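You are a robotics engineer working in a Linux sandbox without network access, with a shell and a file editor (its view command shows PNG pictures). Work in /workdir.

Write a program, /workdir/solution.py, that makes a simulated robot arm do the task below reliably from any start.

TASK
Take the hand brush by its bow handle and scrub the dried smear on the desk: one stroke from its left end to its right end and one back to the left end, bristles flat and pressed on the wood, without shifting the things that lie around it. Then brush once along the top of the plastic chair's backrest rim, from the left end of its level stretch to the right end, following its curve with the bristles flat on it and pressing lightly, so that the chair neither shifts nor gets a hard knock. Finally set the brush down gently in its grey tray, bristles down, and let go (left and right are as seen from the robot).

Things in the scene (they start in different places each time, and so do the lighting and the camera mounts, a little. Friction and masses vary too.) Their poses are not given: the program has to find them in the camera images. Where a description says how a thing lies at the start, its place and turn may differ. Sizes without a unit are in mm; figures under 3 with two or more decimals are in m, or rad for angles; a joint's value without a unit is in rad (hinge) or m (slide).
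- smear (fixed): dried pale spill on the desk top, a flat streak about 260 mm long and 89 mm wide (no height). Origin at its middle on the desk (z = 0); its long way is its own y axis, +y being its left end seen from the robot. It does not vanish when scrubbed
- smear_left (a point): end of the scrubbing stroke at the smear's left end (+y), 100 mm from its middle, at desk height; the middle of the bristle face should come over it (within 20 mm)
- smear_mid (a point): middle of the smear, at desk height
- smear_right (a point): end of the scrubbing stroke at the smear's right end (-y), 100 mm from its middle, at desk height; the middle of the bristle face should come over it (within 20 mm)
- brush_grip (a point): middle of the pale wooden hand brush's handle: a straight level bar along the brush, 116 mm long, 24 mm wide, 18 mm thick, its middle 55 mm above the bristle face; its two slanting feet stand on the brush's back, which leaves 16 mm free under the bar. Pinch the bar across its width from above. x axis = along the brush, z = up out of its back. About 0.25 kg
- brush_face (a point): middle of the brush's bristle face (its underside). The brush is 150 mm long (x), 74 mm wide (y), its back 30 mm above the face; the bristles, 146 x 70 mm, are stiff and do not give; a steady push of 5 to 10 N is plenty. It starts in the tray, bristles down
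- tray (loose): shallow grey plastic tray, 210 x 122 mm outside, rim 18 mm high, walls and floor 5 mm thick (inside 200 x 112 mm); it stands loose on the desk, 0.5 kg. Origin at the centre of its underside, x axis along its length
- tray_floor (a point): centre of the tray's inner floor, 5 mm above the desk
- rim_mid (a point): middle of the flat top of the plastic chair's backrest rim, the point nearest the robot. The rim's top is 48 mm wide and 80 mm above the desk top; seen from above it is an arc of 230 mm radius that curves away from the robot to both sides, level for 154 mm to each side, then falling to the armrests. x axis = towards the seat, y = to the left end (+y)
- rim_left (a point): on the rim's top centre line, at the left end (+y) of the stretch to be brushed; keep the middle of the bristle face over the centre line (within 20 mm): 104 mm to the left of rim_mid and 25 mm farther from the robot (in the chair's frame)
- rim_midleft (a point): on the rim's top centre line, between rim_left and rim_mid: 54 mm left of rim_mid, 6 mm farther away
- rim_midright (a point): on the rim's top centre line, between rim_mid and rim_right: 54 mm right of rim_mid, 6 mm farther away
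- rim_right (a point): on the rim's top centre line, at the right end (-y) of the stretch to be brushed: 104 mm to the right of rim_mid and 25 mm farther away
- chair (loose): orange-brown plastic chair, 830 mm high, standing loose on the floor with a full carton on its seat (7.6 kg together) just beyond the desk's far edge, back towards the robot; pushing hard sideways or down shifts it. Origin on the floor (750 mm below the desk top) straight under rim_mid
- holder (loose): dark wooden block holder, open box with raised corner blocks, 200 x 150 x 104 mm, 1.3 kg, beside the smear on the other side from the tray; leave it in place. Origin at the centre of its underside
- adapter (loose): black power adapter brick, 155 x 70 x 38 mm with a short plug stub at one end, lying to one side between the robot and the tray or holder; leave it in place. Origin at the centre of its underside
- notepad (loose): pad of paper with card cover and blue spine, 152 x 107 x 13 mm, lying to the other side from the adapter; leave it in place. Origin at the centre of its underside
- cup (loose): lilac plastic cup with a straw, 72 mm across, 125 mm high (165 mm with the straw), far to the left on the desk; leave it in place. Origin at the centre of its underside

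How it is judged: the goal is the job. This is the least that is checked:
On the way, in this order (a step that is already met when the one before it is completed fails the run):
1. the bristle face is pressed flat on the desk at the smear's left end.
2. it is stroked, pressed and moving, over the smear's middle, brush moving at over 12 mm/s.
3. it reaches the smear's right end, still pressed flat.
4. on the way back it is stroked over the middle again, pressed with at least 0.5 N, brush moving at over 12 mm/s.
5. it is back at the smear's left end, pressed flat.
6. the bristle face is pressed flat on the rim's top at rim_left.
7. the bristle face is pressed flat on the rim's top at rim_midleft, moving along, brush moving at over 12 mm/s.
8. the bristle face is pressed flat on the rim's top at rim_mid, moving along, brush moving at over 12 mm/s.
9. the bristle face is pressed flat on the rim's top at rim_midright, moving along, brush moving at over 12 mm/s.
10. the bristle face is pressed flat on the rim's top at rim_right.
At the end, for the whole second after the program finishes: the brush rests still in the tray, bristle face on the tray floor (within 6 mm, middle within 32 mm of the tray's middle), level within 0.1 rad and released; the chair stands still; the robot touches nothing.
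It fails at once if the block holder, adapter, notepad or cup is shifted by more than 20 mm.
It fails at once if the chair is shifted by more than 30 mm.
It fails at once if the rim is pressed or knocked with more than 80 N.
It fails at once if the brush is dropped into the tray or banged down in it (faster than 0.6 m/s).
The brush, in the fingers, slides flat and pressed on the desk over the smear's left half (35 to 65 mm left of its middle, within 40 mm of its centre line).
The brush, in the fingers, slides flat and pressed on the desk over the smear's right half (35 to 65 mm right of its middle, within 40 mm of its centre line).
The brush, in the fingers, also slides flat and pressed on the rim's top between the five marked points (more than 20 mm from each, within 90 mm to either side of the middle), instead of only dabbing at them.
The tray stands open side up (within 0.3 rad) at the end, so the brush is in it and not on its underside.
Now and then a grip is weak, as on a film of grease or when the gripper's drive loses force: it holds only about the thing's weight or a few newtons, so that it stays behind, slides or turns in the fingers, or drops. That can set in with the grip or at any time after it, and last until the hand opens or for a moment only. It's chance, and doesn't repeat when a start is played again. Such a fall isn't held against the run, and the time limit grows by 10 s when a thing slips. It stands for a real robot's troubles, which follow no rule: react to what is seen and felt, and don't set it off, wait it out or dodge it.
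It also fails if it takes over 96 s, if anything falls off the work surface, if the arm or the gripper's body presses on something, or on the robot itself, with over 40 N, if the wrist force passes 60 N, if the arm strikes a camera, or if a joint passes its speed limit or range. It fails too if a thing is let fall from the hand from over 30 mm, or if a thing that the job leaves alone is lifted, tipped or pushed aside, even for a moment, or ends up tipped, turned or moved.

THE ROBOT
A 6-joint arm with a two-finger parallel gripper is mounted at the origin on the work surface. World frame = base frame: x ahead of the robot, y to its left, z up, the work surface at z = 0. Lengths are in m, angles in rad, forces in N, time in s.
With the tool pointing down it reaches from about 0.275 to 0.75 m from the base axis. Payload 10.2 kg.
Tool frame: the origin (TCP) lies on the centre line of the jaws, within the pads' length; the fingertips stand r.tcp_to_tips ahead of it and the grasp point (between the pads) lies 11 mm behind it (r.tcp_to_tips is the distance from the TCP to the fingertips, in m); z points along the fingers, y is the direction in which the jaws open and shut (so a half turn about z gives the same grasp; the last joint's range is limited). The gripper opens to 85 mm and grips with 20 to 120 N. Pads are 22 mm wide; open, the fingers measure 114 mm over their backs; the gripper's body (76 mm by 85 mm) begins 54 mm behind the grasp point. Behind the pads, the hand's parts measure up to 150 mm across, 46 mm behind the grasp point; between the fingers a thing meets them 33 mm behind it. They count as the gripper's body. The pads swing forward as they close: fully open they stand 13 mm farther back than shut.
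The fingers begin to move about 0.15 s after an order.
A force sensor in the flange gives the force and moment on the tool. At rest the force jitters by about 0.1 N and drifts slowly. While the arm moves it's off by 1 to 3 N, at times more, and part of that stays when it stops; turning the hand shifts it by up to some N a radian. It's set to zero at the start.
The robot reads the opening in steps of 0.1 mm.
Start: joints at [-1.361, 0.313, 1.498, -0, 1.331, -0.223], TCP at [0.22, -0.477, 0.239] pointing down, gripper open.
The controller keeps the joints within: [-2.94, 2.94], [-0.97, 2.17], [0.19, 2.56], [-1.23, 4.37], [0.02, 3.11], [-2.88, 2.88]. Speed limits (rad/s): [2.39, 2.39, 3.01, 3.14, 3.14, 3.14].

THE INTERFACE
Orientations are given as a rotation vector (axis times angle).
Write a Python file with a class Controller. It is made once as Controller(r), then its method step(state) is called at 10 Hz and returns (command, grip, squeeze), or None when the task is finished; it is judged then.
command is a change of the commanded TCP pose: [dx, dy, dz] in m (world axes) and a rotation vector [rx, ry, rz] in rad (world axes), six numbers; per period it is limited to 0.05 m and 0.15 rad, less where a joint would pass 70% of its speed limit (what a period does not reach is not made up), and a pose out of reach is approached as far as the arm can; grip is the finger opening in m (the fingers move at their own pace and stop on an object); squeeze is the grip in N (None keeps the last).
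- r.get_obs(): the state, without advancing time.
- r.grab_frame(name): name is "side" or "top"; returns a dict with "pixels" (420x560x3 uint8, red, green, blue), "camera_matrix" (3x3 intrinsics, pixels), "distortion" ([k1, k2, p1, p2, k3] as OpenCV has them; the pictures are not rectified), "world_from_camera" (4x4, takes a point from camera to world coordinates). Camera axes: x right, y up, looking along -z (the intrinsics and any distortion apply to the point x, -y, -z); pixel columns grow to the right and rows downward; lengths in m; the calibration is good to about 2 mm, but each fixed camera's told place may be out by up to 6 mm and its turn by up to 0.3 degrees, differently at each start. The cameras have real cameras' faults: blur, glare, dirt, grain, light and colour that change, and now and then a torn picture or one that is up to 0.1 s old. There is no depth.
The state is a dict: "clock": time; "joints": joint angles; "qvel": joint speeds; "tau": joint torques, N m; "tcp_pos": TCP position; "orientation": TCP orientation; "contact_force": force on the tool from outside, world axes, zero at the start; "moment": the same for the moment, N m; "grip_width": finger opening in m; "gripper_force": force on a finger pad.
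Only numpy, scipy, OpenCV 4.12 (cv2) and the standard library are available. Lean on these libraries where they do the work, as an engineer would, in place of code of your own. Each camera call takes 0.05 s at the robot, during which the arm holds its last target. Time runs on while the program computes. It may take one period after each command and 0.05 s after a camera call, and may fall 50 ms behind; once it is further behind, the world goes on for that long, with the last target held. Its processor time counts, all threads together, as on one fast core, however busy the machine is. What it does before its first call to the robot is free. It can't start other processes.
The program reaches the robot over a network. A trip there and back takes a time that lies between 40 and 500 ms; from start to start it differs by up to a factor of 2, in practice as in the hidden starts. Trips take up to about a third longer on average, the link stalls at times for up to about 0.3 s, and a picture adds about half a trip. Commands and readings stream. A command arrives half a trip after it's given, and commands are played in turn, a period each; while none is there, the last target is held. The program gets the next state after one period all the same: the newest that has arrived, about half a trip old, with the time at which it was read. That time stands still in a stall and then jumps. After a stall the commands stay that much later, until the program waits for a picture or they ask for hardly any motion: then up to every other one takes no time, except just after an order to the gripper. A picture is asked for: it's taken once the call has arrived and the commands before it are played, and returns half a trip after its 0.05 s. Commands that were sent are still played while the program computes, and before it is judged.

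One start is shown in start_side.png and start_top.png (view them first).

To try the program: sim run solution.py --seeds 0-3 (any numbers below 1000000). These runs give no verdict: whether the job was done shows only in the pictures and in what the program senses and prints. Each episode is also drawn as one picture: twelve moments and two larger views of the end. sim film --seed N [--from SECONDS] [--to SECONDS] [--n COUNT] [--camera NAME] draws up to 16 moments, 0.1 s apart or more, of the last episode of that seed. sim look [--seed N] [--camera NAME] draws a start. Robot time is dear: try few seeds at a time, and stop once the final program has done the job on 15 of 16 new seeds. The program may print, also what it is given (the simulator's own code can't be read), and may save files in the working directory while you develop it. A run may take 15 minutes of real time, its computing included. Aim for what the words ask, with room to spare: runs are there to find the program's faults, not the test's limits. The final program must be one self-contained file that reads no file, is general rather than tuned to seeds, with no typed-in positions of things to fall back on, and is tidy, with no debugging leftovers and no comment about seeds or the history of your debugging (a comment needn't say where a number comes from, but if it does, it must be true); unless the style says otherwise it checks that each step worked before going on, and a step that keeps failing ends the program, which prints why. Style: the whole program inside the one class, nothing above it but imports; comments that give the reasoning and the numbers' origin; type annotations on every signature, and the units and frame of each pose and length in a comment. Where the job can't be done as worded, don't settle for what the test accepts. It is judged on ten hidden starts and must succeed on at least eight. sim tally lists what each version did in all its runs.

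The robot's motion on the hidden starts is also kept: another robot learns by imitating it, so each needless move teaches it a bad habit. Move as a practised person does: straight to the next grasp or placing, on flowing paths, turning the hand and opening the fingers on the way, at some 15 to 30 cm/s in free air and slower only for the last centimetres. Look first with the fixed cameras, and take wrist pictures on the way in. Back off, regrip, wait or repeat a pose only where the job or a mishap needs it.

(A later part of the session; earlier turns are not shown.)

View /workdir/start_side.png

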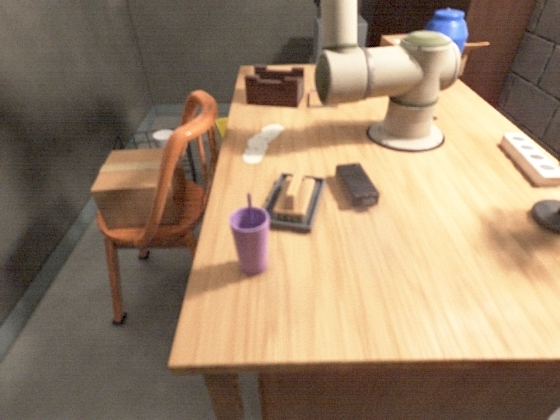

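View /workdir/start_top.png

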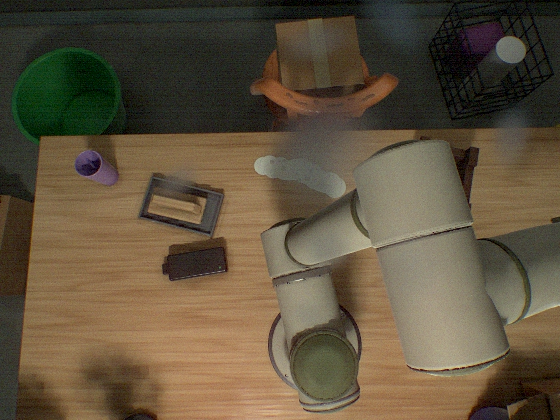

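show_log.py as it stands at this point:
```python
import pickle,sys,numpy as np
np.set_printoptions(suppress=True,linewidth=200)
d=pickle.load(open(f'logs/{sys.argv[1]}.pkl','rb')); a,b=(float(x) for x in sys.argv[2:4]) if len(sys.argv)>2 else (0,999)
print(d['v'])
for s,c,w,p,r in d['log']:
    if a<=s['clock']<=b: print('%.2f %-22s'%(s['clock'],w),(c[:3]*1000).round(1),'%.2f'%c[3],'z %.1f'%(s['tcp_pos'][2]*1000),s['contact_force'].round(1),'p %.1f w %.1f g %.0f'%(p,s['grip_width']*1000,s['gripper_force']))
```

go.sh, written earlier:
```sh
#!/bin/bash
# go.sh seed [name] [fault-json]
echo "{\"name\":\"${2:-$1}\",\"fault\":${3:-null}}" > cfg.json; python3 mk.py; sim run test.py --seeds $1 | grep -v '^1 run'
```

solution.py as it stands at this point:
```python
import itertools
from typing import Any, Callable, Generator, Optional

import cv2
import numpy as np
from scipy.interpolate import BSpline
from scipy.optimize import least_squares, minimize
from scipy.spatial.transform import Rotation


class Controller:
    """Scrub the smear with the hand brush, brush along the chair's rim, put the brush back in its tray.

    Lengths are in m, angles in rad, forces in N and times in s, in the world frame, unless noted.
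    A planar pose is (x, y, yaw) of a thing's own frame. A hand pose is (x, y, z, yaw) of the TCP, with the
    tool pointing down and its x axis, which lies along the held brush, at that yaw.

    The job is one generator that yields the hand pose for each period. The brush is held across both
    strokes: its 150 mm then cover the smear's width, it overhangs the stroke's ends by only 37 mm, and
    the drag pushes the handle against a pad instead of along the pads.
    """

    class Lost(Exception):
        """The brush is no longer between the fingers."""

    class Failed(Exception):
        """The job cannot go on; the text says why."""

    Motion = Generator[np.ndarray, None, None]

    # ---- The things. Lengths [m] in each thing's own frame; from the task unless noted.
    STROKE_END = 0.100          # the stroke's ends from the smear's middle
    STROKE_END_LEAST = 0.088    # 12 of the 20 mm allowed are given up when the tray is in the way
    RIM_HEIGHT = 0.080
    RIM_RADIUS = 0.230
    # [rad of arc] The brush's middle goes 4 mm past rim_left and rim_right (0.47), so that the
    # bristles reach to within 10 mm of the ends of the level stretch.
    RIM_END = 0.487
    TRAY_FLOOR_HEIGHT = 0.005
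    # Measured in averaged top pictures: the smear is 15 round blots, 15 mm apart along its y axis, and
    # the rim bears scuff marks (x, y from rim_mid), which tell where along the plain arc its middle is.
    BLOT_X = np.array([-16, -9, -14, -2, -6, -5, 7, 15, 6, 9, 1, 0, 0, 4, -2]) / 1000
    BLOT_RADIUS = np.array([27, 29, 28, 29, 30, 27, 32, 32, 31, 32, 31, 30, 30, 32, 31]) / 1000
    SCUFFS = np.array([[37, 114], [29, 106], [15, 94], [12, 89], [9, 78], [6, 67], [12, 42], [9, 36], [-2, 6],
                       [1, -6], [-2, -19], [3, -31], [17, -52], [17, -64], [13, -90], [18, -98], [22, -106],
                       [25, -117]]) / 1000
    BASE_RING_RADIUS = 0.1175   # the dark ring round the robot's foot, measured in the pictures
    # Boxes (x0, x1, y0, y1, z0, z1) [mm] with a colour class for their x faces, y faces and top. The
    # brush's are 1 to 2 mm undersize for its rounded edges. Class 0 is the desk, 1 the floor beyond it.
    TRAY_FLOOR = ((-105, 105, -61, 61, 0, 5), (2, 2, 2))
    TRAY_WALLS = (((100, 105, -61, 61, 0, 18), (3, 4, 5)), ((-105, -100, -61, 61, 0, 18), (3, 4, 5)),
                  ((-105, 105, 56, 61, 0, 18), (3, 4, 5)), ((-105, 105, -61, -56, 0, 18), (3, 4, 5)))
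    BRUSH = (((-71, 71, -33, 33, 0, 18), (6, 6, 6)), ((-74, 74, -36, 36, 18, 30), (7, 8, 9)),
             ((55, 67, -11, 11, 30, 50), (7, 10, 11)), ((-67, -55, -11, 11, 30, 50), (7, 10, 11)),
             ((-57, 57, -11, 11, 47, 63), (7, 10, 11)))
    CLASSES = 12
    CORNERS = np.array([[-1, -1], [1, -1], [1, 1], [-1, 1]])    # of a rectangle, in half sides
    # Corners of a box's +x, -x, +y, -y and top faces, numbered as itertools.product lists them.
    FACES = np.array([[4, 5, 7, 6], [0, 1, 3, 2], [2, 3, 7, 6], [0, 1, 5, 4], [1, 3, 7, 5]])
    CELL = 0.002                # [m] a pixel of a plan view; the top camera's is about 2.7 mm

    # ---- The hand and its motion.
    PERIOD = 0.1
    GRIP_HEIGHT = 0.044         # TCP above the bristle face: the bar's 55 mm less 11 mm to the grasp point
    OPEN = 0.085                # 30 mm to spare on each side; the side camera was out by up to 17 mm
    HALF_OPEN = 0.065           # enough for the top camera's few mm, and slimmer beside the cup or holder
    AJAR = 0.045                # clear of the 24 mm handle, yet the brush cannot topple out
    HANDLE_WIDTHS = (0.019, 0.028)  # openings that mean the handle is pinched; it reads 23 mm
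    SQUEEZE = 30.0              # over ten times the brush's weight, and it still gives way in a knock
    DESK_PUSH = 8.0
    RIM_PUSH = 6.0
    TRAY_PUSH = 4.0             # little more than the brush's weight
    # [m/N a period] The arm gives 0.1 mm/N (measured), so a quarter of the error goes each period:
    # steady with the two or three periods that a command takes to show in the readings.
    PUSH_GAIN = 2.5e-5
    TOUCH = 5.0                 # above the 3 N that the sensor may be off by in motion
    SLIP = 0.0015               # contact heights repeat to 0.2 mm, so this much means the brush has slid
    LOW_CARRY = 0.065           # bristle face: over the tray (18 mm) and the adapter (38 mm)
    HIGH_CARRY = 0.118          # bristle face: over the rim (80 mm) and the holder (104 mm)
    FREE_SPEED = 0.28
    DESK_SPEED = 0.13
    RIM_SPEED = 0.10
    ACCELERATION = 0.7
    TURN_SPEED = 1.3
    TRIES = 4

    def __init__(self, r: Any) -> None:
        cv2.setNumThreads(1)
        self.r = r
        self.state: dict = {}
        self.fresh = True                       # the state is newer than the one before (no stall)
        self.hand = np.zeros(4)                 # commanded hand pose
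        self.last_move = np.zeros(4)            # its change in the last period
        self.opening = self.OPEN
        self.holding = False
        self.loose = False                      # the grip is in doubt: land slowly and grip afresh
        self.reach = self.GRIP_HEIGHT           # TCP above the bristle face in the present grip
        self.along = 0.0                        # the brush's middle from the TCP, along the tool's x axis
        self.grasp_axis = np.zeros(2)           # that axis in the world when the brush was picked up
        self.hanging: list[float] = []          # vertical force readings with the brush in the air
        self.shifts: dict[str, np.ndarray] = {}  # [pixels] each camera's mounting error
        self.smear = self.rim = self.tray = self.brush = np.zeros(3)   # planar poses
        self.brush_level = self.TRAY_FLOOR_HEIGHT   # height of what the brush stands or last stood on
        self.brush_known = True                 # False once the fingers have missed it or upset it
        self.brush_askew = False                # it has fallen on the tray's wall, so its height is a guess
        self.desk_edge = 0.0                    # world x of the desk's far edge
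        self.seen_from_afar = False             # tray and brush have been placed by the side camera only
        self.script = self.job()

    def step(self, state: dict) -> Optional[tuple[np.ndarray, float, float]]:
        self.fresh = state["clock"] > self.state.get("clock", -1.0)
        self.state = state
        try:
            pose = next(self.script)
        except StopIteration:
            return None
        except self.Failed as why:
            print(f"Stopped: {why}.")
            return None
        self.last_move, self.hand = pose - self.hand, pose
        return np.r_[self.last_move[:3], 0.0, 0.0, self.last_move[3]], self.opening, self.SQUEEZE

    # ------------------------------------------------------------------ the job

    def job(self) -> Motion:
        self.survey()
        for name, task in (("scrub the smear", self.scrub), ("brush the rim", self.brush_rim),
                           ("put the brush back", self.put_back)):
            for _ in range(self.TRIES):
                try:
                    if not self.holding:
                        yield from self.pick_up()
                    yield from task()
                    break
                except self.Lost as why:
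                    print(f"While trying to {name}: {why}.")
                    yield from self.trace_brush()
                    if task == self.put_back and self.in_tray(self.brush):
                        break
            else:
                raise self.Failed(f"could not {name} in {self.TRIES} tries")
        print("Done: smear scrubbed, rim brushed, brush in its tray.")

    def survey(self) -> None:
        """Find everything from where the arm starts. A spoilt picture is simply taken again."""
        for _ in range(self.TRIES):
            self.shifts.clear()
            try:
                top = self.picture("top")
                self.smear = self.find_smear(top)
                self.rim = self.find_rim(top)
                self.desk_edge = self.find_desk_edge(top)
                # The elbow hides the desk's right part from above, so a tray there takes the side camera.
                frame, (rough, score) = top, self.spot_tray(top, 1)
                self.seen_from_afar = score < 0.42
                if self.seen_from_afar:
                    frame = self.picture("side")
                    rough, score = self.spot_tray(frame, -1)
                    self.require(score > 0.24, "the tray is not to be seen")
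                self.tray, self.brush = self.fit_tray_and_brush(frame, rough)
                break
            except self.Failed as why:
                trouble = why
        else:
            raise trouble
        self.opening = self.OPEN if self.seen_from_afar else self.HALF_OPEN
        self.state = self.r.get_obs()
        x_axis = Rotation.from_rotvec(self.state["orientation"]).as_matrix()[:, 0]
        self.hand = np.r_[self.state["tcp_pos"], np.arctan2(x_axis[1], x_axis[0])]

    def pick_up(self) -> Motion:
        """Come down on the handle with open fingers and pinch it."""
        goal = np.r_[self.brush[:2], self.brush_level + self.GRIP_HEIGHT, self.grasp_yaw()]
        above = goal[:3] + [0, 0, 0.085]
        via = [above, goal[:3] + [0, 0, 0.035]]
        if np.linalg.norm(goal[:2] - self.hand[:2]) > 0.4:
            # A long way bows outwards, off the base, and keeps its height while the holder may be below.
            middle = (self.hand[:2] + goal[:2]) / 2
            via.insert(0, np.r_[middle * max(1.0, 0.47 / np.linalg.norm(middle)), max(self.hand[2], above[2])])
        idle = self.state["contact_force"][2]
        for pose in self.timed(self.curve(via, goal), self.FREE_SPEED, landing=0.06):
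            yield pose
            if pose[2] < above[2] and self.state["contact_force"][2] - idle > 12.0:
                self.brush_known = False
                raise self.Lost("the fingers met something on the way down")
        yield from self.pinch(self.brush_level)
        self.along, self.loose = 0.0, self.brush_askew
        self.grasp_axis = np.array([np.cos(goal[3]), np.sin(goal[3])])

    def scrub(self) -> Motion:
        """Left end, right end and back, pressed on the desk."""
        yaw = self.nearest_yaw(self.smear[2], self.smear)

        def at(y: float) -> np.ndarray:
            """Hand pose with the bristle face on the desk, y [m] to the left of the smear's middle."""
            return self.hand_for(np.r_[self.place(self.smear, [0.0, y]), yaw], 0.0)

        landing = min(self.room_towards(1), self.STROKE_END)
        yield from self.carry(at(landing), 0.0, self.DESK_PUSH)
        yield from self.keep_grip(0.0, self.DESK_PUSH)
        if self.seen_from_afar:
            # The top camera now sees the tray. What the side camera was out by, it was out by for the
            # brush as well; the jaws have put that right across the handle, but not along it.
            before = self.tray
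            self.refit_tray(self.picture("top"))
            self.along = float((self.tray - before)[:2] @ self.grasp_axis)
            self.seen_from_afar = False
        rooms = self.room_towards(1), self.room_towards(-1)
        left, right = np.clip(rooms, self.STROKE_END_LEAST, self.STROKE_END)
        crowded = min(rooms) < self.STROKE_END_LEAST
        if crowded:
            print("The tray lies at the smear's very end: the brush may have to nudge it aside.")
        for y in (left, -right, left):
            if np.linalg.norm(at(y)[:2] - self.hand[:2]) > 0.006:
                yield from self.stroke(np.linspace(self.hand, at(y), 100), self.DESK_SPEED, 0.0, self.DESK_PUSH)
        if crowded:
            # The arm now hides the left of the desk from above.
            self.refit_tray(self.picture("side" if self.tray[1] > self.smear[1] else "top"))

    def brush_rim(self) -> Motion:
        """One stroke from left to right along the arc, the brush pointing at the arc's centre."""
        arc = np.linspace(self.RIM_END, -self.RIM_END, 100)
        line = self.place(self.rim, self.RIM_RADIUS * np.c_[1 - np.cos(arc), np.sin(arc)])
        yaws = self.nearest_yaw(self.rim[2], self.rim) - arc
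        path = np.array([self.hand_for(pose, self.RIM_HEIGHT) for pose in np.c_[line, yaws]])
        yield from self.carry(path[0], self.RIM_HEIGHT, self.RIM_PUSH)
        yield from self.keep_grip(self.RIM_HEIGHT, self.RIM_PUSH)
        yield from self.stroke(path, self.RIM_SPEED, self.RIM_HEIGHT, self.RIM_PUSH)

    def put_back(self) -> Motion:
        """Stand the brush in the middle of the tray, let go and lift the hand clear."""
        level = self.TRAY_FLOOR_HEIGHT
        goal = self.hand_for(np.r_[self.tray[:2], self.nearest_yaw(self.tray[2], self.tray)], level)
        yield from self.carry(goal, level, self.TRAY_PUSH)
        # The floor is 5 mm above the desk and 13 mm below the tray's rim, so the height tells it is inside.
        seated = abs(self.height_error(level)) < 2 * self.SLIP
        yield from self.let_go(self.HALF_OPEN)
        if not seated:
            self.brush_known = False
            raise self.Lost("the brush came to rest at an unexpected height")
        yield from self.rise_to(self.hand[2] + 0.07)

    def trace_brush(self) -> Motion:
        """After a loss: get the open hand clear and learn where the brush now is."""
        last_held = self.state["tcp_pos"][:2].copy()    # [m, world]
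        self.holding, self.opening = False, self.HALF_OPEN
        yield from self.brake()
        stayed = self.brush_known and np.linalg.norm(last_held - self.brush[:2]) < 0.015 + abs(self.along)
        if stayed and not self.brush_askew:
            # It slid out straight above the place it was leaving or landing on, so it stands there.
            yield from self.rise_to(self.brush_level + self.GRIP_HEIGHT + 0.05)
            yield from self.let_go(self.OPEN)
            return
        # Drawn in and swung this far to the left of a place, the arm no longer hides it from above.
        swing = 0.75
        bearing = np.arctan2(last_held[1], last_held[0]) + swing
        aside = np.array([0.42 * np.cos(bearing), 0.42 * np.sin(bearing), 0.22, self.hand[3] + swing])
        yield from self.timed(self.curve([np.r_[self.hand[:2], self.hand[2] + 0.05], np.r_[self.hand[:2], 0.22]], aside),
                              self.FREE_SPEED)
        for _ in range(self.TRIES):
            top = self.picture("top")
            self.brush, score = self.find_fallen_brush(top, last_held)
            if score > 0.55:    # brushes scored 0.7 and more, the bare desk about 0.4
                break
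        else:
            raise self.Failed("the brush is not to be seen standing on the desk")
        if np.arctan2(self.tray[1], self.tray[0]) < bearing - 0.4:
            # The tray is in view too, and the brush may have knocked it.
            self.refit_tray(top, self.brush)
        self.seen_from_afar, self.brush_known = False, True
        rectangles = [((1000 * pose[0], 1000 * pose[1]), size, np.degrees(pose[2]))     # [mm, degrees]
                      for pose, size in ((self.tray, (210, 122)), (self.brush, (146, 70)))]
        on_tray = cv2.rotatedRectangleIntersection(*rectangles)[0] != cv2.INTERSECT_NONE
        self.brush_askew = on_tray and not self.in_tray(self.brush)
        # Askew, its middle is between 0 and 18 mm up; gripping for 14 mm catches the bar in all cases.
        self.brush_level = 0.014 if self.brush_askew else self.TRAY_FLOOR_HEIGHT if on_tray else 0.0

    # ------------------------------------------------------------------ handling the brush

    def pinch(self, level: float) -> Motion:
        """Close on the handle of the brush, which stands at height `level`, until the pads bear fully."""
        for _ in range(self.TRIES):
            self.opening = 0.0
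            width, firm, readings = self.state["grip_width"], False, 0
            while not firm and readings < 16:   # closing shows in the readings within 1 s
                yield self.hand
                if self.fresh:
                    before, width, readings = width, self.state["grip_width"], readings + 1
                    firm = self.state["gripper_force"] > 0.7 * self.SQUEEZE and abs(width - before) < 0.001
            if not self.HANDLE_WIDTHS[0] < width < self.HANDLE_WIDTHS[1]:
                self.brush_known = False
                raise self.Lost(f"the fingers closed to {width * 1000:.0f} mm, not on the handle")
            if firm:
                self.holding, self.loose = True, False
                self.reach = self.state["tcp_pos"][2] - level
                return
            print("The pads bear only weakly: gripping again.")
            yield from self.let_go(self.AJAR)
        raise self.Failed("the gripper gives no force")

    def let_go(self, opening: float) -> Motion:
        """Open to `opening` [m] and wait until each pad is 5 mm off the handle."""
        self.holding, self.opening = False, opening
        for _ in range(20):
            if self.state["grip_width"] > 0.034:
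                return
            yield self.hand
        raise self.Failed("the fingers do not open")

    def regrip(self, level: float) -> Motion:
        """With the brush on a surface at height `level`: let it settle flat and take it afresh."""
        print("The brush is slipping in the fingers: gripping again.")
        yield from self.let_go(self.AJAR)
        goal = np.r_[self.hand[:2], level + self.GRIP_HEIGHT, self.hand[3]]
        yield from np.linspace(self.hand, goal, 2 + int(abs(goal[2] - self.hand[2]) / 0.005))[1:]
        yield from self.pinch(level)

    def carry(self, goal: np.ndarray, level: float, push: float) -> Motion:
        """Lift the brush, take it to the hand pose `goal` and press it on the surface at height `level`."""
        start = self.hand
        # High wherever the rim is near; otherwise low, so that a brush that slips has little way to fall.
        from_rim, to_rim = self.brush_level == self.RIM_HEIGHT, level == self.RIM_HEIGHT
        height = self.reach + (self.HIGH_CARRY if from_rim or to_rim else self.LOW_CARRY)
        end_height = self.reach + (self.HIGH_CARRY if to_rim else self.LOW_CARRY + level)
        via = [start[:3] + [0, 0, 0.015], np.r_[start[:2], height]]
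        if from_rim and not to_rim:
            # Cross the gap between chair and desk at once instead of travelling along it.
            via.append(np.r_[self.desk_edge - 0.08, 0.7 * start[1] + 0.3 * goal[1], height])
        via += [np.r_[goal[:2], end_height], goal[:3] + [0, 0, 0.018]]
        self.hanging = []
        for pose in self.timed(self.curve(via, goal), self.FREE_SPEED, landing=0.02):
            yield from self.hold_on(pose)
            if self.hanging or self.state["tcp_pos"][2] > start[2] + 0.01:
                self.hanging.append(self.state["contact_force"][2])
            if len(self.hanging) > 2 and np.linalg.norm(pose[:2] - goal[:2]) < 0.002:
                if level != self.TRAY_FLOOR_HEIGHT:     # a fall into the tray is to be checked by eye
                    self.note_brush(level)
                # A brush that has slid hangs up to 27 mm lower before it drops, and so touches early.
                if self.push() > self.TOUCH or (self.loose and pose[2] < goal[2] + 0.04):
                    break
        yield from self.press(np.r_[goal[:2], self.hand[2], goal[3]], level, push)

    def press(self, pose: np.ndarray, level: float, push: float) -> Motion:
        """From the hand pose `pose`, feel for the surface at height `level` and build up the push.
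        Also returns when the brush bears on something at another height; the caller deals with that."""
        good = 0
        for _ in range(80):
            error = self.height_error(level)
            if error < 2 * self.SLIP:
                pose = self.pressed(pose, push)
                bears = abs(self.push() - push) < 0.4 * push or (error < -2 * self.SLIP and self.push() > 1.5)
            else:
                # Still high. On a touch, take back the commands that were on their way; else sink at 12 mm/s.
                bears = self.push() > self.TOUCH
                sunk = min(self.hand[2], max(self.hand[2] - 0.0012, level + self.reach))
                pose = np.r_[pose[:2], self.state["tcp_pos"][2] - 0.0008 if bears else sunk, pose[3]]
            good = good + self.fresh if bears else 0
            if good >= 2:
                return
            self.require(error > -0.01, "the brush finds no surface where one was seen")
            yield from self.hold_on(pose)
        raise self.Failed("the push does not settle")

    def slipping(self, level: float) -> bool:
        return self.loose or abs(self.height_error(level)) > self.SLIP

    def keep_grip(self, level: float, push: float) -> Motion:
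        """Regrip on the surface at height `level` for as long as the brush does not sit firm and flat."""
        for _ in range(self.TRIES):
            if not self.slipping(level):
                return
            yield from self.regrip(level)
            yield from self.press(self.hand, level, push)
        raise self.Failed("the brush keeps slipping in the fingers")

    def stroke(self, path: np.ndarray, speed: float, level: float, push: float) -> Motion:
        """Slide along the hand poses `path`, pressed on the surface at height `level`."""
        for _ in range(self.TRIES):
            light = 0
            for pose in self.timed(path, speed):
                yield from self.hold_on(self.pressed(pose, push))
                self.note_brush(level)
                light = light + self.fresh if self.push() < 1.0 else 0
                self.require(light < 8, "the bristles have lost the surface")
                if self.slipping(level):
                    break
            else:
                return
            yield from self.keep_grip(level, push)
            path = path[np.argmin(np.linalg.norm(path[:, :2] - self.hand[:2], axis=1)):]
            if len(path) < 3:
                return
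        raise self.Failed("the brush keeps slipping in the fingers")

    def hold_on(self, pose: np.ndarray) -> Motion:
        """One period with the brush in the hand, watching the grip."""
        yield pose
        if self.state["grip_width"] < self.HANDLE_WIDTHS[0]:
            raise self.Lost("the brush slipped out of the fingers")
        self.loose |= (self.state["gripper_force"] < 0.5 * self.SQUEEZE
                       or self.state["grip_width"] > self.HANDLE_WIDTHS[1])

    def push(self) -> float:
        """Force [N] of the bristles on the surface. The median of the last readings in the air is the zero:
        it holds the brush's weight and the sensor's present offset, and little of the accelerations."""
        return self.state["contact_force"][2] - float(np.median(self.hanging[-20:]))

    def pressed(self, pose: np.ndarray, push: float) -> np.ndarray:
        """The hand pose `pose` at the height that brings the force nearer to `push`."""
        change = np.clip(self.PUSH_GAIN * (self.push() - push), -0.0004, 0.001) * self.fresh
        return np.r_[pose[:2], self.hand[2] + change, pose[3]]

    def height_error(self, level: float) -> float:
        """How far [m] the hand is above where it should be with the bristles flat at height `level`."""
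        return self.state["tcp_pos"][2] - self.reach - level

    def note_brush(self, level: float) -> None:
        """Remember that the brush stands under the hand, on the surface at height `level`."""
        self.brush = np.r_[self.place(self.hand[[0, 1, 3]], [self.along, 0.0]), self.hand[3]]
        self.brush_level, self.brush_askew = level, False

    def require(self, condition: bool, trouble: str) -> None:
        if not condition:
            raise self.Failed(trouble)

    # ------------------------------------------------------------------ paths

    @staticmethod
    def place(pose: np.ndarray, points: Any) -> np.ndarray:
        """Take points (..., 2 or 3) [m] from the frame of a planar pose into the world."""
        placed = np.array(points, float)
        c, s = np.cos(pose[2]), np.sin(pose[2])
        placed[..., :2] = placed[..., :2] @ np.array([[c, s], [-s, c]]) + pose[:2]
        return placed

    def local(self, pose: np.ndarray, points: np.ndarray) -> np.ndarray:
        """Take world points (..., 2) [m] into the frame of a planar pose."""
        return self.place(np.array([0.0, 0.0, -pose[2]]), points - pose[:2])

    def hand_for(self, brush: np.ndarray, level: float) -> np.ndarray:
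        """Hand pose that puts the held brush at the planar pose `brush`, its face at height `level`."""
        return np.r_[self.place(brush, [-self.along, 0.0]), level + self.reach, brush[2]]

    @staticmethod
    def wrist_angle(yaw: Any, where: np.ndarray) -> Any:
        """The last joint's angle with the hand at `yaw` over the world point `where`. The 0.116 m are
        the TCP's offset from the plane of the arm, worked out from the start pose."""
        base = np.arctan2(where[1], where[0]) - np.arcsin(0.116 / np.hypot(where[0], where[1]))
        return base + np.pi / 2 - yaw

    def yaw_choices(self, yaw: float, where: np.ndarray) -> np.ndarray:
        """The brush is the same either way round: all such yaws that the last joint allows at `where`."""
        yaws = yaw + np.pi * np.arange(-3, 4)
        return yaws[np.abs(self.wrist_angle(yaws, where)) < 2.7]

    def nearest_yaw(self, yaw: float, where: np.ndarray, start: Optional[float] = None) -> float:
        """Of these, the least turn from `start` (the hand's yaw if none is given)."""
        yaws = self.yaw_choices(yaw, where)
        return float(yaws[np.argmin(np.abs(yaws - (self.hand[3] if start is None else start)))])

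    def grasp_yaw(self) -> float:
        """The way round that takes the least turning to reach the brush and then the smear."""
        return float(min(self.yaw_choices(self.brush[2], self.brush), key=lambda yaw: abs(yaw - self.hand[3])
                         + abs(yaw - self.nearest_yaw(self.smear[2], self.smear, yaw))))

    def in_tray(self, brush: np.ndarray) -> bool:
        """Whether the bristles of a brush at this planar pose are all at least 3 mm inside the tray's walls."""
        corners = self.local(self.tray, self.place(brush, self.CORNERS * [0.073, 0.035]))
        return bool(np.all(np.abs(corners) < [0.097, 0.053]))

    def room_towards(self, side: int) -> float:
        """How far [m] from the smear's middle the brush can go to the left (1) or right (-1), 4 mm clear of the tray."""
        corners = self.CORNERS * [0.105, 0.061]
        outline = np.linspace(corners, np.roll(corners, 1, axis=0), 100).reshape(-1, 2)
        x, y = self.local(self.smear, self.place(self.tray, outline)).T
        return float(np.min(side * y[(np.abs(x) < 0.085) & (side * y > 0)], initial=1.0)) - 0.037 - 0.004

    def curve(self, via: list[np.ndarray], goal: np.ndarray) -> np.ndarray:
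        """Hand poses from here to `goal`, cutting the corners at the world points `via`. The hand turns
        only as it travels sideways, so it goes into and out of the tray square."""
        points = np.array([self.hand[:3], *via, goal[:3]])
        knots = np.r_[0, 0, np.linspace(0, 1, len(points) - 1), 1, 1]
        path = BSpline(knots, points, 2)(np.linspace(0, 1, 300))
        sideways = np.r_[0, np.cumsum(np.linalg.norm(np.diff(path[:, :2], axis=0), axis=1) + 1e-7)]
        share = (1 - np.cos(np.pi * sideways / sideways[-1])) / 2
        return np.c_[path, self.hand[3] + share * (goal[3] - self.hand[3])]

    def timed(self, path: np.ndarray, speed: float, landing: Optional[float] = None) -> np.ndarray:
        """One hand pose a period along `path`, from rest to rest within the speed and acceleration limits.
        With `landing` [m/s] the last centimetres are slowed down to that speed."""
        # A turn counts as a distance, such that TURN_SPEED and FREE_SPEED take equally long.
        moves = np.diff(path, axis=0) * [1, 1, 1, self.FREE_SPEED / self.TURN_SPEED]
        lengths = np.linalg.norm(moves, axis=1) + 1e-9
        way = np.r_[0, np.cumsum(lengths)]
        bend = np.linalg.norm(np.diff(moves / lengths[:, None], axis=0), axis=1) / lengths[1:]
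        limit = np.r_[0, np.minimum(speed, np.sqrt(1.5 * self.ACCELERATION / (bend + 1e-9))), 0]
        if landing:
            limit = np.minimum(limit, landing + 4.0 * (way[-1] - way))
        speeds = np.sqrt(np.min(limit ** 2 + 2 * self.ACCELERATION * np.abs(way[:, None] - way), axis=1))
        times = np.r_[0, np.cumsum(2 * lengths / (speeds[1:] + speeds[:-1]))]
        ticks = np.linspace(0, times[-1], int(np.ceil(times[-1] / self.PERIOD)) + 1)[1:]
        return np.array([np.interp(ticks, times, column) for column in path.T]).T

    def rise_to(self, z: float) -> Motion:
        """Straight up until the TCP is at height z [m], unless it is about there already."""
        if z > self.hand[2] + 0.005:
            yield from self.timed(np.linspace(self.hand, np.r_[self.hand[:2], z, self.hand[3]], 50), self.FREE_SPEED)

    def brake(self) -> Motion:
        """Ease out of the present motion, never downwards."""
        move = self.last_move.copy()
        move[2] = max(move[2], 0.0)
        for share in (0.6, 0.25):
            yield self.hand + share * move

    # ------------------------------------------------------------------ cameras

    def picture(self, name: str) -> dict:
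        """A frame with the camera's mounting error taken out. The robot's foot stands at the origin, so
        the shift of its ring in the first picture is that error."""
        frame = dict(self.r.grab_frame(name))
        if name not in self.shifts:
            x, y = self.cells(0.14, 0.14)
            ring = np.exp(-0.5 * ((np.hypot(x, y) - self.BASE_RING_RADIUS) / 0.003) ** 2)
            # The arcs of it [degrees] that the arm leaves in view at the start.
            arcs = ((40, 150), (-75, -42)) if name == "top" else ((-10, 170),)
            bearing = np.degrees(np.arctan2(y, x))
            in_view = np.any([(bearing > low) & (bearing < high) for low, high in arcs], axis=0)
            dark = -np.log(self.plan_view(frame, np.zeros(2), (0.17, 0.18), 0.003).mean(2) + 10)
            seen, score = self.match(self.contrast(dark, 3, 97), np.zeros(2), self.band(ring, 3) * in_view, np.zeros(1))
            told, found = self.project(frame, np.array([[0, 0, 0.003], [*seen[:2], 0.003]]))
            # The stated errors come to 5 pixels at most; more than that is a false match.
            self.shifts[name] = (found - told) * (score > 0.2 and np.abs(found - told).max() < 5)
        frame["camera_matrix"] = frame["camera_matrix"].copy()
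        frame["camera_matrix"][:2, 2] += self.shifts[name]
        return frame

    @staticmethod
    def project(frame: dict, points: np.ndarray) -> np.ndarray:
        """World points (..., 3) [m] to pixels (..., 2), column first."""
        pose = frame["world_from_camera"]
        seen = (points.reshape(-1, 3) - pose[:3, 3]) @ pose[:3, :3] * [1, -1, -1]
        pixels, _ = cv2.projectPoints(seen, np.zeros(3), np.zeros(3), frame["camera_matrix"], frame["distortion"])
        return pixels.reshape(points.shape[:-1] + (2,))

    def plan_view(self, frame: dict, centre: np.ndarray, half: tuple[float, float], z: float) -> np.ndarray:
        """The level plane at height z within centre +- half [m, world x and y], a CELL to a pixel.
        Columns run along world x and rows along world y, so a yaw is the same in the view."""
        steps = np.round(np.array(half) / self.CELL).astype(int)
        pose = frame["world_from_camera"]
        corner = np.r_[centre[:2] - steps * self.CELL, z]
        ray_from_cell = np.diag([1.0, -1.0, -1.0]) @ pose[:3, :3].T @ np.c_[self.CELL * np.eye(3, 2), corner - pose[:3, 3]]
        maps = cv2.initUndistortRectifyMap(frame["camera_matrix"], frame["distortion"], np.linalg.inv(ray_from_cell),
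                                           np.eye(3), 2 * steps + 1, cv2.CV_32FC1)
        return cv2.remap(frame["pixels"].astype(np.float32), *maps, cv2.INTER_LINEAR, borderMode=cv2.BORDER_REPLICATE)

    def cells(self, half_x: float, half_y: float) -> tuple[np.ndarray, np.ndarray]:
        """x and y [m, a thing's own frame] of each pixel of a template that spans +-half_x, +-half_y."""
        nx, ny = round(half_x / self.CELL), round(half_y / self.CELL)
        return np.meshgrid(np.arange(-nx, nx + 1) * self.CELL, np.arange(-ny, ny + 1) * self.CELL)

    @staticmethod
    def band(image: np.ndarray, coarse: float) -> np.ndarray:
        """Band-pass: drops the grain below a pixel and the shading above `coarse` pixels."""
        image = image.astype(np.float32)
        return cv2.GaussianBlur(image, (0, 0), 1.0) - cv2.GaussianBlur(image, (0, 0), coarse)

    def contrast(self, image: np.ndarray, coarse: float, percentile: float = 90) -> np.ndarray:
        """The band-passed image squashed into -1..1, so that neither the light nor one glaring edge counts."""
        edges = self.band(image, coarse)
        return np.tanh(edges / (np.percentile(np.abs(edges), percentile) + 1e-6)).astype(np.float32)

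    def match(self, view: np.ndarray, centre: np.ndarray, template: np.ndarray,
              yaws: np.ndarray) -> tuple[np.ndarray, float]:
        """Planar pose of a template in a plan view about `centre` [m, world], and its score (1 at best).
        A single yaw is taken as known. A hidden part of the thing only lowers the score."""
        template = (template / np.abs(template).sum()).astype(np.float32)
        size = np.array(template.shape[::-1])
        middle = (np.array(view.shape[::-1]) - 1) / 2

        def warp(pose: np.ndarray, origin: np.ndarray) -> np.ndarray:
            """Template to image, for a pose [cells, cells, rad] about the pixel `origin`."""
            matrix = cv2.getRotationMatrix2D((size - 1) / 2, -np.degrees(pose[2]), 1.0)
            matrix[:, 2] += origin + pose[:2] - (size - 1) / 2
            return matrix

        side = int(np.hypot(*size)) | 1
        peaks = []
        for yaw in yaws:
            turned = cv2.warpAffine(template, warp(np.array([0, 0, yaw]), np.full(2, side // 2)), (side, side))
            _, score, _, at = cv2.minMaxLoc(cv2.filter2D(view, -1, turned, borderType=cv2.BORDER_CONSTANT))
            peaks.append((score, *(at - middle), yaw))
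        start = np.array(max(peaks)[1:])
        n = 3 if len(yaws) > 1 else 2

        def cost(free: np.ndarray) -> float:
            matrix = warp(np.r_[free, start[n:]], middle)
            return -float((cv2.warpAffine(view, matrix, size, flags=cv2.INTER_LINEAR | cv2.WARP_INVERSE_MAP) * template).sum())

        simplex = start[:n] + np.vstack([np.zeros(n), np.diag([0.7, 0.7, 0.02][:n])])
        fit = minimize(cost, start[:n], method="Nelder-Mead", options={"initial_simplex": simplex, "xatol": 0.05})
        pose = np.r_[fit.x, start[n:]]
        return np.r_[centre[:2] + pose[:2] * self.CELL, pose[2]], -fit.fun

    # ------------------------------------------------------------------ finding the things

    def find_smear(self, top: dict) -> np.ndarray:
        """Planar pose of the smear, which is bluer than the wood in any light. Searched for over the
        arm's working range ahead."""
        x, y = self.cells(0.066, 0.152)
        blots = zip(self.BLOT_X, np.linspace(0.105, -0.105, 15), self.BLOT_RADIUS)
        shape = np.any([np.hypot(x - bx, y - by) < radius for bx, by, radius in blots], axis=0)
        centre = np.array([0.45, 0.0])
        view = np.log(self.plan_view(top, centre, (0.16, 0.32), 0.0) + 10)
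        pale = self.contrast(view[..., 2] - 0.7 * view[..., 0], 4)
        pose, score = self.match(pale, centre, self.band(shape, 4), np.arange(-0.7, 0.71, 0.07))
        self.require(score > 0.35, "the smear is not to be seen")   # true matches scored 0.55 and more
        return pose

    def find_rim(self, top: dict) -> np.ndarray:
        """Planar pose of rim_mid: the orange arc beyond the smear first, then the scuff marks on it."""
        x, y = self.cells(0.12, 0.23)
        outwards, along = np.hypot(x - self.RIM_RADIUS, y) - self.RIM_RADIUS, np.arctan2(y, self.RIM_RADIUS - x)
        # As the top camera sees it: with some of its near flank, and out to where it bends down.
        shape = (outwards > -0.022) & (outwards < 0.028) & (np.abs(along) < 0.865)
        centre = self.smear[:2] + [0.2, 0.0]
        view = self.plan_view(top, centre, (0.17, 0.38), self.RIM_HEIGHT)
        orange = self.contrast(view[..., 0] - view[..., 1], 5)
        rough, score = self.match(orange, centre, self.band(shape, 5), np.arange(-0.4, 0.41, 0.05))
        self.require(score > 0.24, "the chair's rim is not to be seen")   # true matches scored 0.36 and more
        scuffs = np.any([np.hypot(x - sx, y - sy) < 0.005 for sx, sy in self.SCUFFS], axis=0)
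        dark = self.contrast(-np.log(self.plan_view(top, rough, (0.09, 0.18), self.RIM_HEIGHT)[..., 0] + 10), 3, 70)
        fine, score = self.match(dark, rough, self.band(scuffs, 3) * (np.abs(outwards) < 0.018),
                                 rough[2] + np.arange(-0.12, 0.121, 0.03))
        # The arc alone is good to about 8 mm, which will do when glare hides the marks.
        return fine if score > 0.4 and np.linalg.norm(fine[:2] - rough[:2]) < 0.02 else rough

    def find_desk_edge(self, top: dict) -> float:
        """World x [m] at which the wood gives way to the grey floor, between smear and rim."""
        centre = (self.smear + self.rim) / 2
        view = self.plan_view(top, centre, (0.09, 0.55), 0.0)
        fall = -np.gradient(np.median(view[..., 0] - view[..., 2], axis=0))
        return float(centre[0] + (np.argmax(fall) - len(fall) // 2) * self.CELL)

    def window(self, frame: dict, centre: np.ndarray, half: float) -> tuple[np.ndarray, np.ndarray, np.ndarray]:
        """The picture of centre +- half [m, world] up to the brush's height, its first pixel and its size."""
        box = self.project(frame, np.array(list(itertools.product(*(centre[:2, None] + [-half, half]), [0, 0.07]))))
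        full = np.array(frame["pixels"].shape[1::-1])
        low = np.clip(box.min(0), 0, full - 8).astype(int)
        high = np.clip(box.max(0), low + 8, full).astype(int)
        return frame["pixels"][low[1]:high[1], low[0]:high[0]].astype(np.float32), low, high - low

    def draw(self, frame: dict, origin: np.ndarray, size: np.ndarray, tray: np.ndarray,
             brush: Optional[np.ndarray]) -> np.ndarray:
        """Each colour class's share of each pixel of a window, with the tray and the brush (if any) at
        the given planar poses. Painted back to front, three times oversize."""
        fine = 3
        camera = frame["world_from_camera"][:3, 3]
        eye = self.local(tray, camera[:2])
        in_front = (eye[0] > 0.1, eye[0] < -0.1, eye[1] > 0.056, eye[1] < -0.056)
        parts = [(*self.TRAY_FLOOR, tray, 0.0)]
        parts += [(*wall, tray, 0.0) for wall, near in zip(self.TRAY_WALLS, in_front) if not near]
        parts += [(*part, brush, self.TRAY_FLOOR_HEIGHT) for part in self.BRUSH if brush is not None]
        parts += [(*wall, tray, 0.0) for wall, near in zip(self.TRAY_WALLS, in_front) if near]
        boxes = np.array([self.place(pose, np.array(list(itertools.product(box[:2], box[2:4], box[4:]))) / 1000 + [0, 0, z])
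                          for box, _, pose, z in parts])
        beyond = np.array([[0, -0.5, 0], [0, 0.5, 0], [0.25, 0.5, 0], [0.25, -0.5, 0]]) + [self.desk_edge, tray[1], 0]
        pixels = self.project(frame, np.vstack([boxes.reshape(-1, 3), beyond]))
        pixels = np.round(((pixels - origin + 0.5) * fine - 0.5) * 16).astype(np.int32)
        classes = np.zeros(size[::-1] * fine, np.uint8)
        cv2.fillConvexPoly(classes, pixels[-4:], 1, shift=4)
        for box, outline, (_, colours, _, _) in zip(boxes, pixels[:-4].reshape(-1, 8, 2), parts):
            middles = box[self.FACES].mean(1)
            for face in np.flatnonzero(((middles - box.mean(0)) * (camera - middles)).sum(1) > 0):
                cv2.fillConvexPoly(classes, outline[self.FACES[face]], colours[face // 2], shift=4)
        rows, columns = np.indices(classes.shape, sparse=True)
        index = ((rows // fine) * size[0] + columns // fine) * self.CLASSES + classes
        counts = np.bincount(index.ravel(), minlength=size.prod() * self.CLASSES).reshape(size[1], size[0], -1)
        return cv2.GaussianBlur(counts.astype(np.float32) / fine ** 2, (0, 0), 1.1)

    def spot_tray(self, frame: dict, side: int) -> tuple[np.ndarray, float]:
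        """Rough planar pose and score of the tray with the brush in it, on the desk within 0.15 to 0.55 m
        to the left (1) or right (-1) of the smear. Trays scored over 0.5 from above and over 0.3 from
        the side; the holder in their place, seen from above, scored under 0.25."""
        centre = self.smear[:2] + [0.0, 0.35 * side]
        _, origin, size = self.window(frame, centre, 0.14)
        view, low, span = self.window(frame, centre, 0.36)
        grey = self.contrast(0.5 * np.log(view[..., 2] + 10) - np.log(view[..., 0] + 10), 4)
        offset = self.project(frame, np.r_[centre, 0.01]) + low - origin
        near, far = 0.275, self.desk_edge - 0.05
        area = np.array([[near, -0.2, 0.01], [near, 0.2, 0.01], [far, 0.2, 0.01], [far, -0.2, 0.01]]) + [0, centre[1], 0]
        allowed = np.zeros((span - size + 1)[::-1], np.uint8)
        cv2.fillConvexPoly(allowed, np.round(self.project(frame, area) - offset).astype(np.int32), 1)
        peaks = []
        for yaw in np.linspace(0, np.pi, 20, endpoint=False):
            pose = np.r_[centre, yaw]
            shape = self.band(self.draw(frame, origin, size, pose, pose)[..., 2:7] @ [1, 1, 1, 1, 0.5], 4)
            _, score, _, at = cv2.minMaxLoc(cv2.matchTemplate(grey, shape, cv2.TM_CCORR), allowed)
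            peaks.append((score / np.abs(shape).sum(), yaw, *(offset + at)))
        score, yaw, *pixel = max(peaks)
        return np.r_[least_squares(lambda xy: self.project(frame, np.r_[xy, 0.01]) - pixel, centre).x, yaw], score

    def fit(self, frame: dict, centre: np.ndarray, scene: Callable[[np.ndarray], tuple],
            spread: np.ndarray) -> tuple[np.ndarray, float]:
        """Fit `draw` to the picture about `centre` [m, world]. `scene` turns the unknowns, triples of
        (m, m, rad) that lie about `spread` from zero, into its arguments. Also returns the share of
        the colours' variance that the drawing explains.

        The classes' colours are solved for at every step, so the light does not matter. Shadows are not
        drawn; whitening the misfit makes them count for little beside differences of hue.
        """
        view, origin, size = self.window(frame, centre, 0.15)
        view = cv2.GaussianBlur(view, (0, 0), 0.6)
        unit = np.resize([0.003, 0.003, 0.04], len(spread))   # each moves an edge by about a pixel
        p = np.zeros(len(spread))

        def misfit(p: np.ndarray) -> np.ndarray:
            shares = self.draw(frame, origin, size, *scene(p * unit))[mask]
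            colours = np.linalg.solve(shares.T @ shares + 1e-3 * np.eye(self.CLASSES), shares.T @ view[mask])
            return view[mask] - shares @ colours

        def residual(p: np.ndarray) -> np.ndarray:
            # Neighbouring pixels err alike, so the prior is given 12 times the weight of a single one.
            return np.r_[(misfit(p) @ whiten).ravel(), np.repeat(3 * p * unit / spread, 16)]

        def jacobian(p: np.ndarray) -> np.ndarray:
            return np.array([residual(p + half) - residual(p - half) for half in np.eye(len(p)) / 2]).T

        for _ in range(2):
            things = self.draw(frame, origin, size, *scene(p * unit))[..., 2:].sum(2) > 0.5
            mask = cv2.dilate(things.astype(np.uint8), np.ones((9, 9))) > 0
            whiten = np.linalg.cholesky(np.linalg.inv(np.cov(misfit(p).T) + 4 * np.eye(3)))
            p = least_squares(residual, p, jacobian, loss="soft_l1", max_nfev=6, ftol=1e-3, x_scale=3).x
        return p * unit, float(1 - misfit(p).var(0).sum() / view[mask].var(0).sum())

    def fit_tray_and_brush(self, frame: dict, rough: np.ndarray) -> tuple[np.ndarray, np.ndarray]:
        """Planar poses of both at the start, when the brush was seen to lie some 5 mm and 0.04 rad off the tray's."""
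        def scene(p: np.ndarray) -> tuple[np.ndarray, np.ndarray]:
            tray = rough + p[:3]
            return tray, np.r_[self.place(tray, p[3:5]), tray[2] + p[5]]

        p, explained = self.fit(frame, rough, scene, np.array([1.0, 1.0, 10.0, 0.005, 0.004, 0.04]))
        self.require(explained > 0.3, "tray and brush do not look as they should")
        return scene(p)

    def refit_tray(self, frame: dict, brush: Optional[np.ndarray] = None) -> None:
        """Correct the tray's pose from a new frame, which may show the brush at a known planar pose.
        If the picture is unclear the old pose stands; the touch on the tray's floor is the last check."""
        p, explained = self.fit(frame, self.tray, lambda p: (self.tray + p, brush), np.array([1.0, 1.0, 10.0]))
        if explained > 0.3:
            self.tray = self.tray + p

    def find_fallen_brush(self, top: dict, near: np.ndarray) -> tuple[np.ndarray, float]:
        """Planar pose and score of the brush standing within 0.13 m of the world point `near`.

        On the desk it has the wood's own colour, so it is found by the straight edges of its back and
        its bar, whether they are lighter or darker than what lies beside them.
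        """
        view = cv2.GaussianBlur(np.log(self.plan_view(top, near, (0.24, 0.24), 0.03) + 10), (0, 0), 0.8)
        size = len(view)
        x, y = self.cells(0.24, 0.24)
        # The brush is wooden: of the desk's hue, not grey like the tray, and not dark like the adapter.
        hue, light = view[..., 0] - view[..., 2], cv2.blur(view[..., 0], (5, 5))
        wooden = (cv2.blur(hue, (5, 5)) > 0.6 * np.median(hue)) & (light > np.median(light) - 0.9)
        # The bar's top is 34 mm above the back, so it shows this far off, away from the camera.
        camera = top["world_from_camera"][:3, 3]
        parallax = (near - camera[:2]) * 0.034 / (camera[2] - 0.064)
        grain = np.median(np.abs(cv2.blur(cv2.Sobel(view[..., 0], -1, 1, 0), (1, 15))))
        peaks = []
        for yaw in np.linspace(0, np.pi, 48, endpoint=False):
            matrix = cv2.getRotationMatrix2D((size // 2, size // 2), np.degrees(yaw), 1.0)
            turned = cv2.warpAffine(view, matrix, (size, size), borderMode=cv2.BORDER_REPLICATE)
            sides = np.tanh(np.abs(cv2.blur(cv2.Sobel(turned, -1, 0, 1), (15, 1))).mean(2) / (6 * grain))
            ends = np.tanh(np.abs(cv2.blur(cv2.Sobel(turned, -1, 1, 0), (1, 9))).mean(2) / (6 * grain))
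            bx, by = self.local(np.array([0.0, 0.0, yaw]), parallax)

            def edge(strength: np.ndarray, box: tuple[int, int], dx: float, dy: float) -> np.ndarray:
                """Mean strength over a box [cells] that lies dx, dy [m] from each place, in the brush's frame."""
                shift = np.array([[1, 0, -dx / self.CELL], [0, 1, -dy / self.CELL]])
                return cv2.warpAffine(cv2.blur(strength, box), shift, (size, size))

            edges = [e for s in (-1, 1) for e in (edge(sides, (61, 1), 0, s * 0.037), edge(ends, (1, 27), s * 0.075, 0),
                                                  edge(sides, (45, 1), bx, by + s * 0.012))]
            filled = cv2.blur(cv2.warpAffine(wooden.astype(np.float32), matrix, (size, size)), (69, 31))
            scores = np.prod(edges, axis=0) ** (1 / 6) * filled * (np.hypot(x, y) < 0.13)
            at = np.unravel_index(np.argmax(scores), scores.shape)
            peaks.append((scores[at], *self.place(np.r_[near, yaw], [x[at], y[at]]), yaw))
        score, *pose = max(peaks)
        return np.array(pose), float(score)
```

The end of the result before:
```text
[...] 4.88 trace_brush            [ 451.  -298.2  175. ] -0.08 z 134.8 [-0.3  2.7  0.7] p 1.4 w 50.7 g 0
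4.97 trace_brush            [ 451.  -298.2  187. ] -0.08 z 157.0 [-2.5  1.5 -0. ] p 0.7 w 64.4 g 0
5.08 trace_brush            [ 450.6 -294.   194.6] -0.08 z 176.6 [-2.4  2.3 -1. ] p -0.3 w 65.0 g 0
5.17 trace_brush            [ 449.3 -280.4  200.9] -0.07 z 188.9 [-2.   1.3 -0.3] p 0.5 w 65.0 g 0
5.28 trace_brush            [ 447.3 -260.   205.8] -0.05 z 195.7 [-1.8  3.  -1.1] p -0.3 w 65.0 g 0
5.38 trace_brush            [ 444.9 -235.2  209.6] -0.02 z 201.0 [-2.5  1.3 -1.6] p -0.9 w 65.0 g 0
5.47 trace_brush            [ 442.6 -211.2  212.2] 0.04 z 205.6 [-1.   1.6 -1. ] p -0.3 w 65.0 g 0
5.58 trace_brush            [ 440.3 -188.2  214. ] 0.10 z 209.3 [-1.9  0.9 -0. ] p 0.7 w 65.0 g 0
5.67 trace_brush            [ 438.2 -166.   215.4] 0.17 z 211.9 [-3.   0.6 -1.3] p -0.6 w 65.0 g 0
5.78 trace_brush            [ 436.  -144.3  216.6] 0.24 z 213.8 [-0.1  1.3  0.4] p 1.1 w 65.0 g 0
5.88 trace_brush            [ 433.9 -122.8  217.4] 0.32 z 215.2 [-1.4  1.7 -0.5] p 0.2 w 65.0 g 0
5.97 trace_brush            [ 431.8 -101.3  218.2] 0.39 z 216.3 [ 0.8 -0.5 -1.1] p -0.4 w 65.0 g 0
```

```bash
cd /workdir; python3 - <<'E'
s=open('solution.py').read()
def rep(a,b):
    global s
    assert s.count(a)==1,(s.count(a),a); s=s.replace(a,b)
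rep("    SQUEEZE = 30.0              # over ten times the brush's weight, and it still gives way in a knock\n","""    # The least the gripper gives. The pads then hold some 40 N: plenty for an 8 N push, yet in a knock
    # the handle slides before the wrist's 60 N are reached.
    SQUEEZE = 20.0
""")
rep("landing + 4.0 * (way[-1] - way)","landing + 3.0 * (way[-1] - way)")
rep('''        good = 0
        for _ in range(80):
            error = self.height_error(level)
            if error < 2 * self.SLIP:
                pose = self.pressed(pose, push)
''','''        good = free = 0
        for _ in range(80):
            error = self.height_error(level)
            if error < 2 * self.SLIP:
                # If the surface is not felt where it should be, feel on faster than the force loop would.
                free = free + self.fresh if self.push() < 1.5 else 0
                pose = self.pressed(pose, push) - [0, 0, 0.0003 * (free > 6) * self.fresh, 0]
''')
rep('self.require(error > -0.01, "the brush finds','self.require(error > -0.014, "the brush finds')
open('solution.py','w').write(s)
E
./go.sh 3 s2 '["slid",0.010]'; ./go.sh 6 d8 '["put_back/carry",22,2,0.035]'; ./go.sh 8 s1 '["put_back/carry",0,1,0.035]'; python3 show_log.py s2 7.5 11.5
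```

```text
seed 3: ran (27.45 s, 0.39 s of it while the program computed)
  peaks (forces smoothed over 0.04 s; joint_speed as a share of its limit): {'wrist_N': 54.85, 'joint_speed': 0.28}
  printed:
    The brush is slipping in the fingers: gripping again.
    Done: smear scrubbed, rim brushed, brush in its tray.
seed 3 drawn, picture: /workdir/pics/film_63_3.png
seed 6: ran (37.82 s, 1.07 s of it while the program computed)
  peaks (forces smoothed over 0.04 s; joint_speed as a share of its limit): {'wrist_N': 9.9, 'joint_speed': 0.33}
  printed:
    While trying to put the brush back: the brush slipped out of the fingers.
    While trying to put the brush back: the brush came to rest at an unexpected height.
    Done: smear scrubbed, rim brushed, brush in its tray.
seed 6 drawn, picture: /workdir/pics/film_64_6.png
seed 8: ran (29.77 s, 0.42 s of it while the program computed)
  peaks (forces smoothed over 0.04 s; joint_speed as a share of its limit): {'wrist_N': 10.94, 'joint_speed': 0.35}
  printed:
    While trying to put the brush back: the brush slipped out of the fingers.
    While trying to put the brush back: the brush slipped out of the fingers.
    Done: smear scrubbed, rim brushed, brush in its tray.
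seed 8 drawn, picture: /workdir/pics/film_65_8.png
{'smear': array([ 0.47663866,  0.02660374, -0.17762162]), 'rim': array([ 0.64814893,  0.02583589, -0.14142898]), 'tray': array([0.37941426, 0.43068447, 1.27028904]), 'brush': array([ 0.65944961, -0.08449326,  0.34557102]), 'along': 0.0, 'desk_edge': 0.59239379514954, 'shifts': {'top': array([1.49094036, 0.79766906])}}
7.51 scrub/carry            [471.1 185.9 106.7] -0.04 z 109.4 [ 1.6  0.2 -4.2] p -0.3 w 23.6 g 21
7.61 scrub/carry            [478.9 165.3 104.4] -0.12 z 108.7 [-0.6 -0.2 -3.2] p 0.7 w 23.6 g 21
7.71 scrub/carry            [486.5 145.3 100.5] -0.16 z 107.6 [ 0.1 -0.9 -3.7] p 0.1 w 23.6 g 21
7.81 scrub/carry            [492.1 130.8  94.7] -0.18 z 105.7 [-0.4 -3.1 -2.9] p 0.8 w 23.6 g 21
7.91 scrub/carry            [494.3 125.1  86.8] -0.18 z 102.5 [-0.6 -0.7 -2.8] p 0.9 w 23.6 g 21
8.01 scrub/carry            [494.3 125.   75.7] -0.18 z 97.5 [ 0.7 -1.  -3. ] p 0.7 w 23.6 g 21
8.11 scrub/carry            [494.3 125.   66. ] -0.18 z 90.3 [ 0.9 -1.3 -2.4] p 1.3 w 23.6 g 21
8.21 scrub/carry            [494.3 125.   58.8] -0.18 z 80.3 [-0.5 -1.3 -4. ] p -0.3 w 23.6 g 21
8.31 scrub/carry            [494.3 125.   53.5] -0.18 z 68.9 [-0.2 -0.8 -3.1] p 0.6 w 23.6 g 21
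8.41 scrub/carry            [494.3 125.   49.6] -0.18 z 60.4 [ 0.2 -1.7 -3.5] p 0.2 w 23.6 g 21
8.51 scrub/carry            [494.3 125.   53.9] -0.18 z 54.7 [-7.4  0.  44.9] p 48.6 w 23.6 g 28
8.61 scrub/keep_grip        [494.3 125.   53.9] -0.18 z 54.0 [-15.7  -1.4  46.8] p 50.5 w 23.6 g 27
8.71 scrub/keep_grip        [494.3 125.   53.9] -0.18 z 54.1 [ 1.  -0.5 -4.1] p -0.4 w 23.6 g 22
8.81 scrub/keep_grip        [494.3 125.   53.9] -0.18 z 54.9 [ 0.6 -1.1 -3.5] p 0.2 w 23.6 g 22
8.91 scrub/keep_grip        [494.3 125.   53.9] -0.18 z 53.7 [ 0.3 -1.3 -2. ] p 1.7 w 24.1 g 3
9.01 scrub/keep_grip        [494.3 125.   48.9] -0.18 z 53.6 [ 0.4 -0.7 -0.6] p 3.1 w 38.0 g 0
9.11 scrub/keep_grip        [494.3 125.   44. ] -0.18 z 53.6 [ 0.2 -0.3 -0.6] p 3.1 w 44.9 g 0
9.21 scrub/keep_grip        [494.3 125.   44. ] -0.18 z 51.3 [ 0.2 -0.9  0.4] p 4.1 w 45.1 g 0
9.31 scrub/keep_grip        [494.3 125.   44. ] -0.18 z 45.7 [-0.2 -1.3 -0. ] p 3.7 w 45.1 g 0
9.41 scrub/keep_grip        [494.3 125.   44. ] -0.18 z 42.7 [ 0.1 -0.8 -1.1] p 2.6 w 45.1 g 0
9.51 scrub/keep_grip        [494.3 125.   44. ] -0.18 z 43.5 [ 0.7 -1.  -0.3] p 3.4 w 44.4 g 0
9.61 scrub/keep_grip        [494.3 125.   44. ] -0.18 z 44.0 [ 0.1 -1.1 -0.4] p 3.3 w 30.5 g 0
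9.71 scrub/keep_grip        [494.3 125.   44. ] -0.18 z 44.1 [ 0.5 -1.5 -0.4] p 3.3 w 23.7 g 22
9.81 scrub/keep_grip        [494.3 125.   43.9] -0.18 z 44.1 [ 0.5 -1.  -1.1] p 2.6 w 23.7 g 22
9.91 scrub/keep_grip        [494.3 125.   43.7] -0.18 z 44.2 [ 0.6 -0.8 -0.7] p 3.0 w 23.7 g 22
10.01 scrub/keep_grip        [494.3 125.   43.7] -0.18 z 44.1 [-0.2 -1.1  1.3] p 5.0 w 23.7 g 22
10.11 scrub/stroke           [493.7 121.8  43.6] -0.18 z 44.1 [-1.1 -0.8  3.5] p 7.2 w 23.7 g 22
10.21 scrub/stroke           [492.  112.4  43.7] -0.18 z 44.1 [-1.8 -1.   5.7] p 9.4 w 23.7 g 23
10.31 scrub/stroke           [489.8 100.1  43.7] -0.18 z 44.1 [-0.2  1.   4.4] p 8.1 w 23.7 g 23
10.41 scrub/stroke           [487.6  87.9  43.7] -0.18 z 44.1 [0.6 2.  4.6] p 8.3 w 23.7 g 23
10.51 scrub/stroke           [485.4  75.6  43.7] -0.18 z 44.1 [0.1 2.2 5.9] p 9.6 w 23.7 g 23
10.61 scrub/stroke           [483.2  63.4  43.7] -0.18 z 44.1 [0.9 0.7 4.5] p 8.2 w 23.7 g 23
10.71 scrub/stroke           [481.   51.1  43.7] -0.18 z 44.1 [1.7 1.5 4.1] p 7.8 w 23.7 g 23
10.81 scrub/stroke           [478.8  38.9  43.7] -0.18 z 44.1 [0.4 2.2 4.1] p 7.8 w 23.7 g 23
10.91 scrub/stroke           [476.6  26.6  43.7] -0.18 z 44.1 [0.6 1.4 5.1] p 8.8 w 23.7 g 23
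11.01 scrub/stroke           [474.4  14.3  43.8] -0.18 z 44.1 [1.7 1.9 4.6] p 8.3 w 23.7 g 23
11.11 scrub/stroke           [472.2   2.1  43.8] -0.18 z 44.1 [0.6 1.6 4.7] p 8.4 w 23.7 g 23
11.21 scrub/stroke           [470.  -10.2  43.8] -0.18 z 44.1 [1.3 1.9 5.3] p 9.0 w 23.7 g 23
11.31 scrub/stroke           [467.8 -22.4  43.8] -0.18 z 44.1 [1.1 1.9 4. ] p 7.7 w 23.7 g 23
11.41 scrub/stroke           [465.6 -34.7  43.8] -0.18 z 44.1 [1.  2.1 4.3] p 8.0 w 23.7 g 23
```

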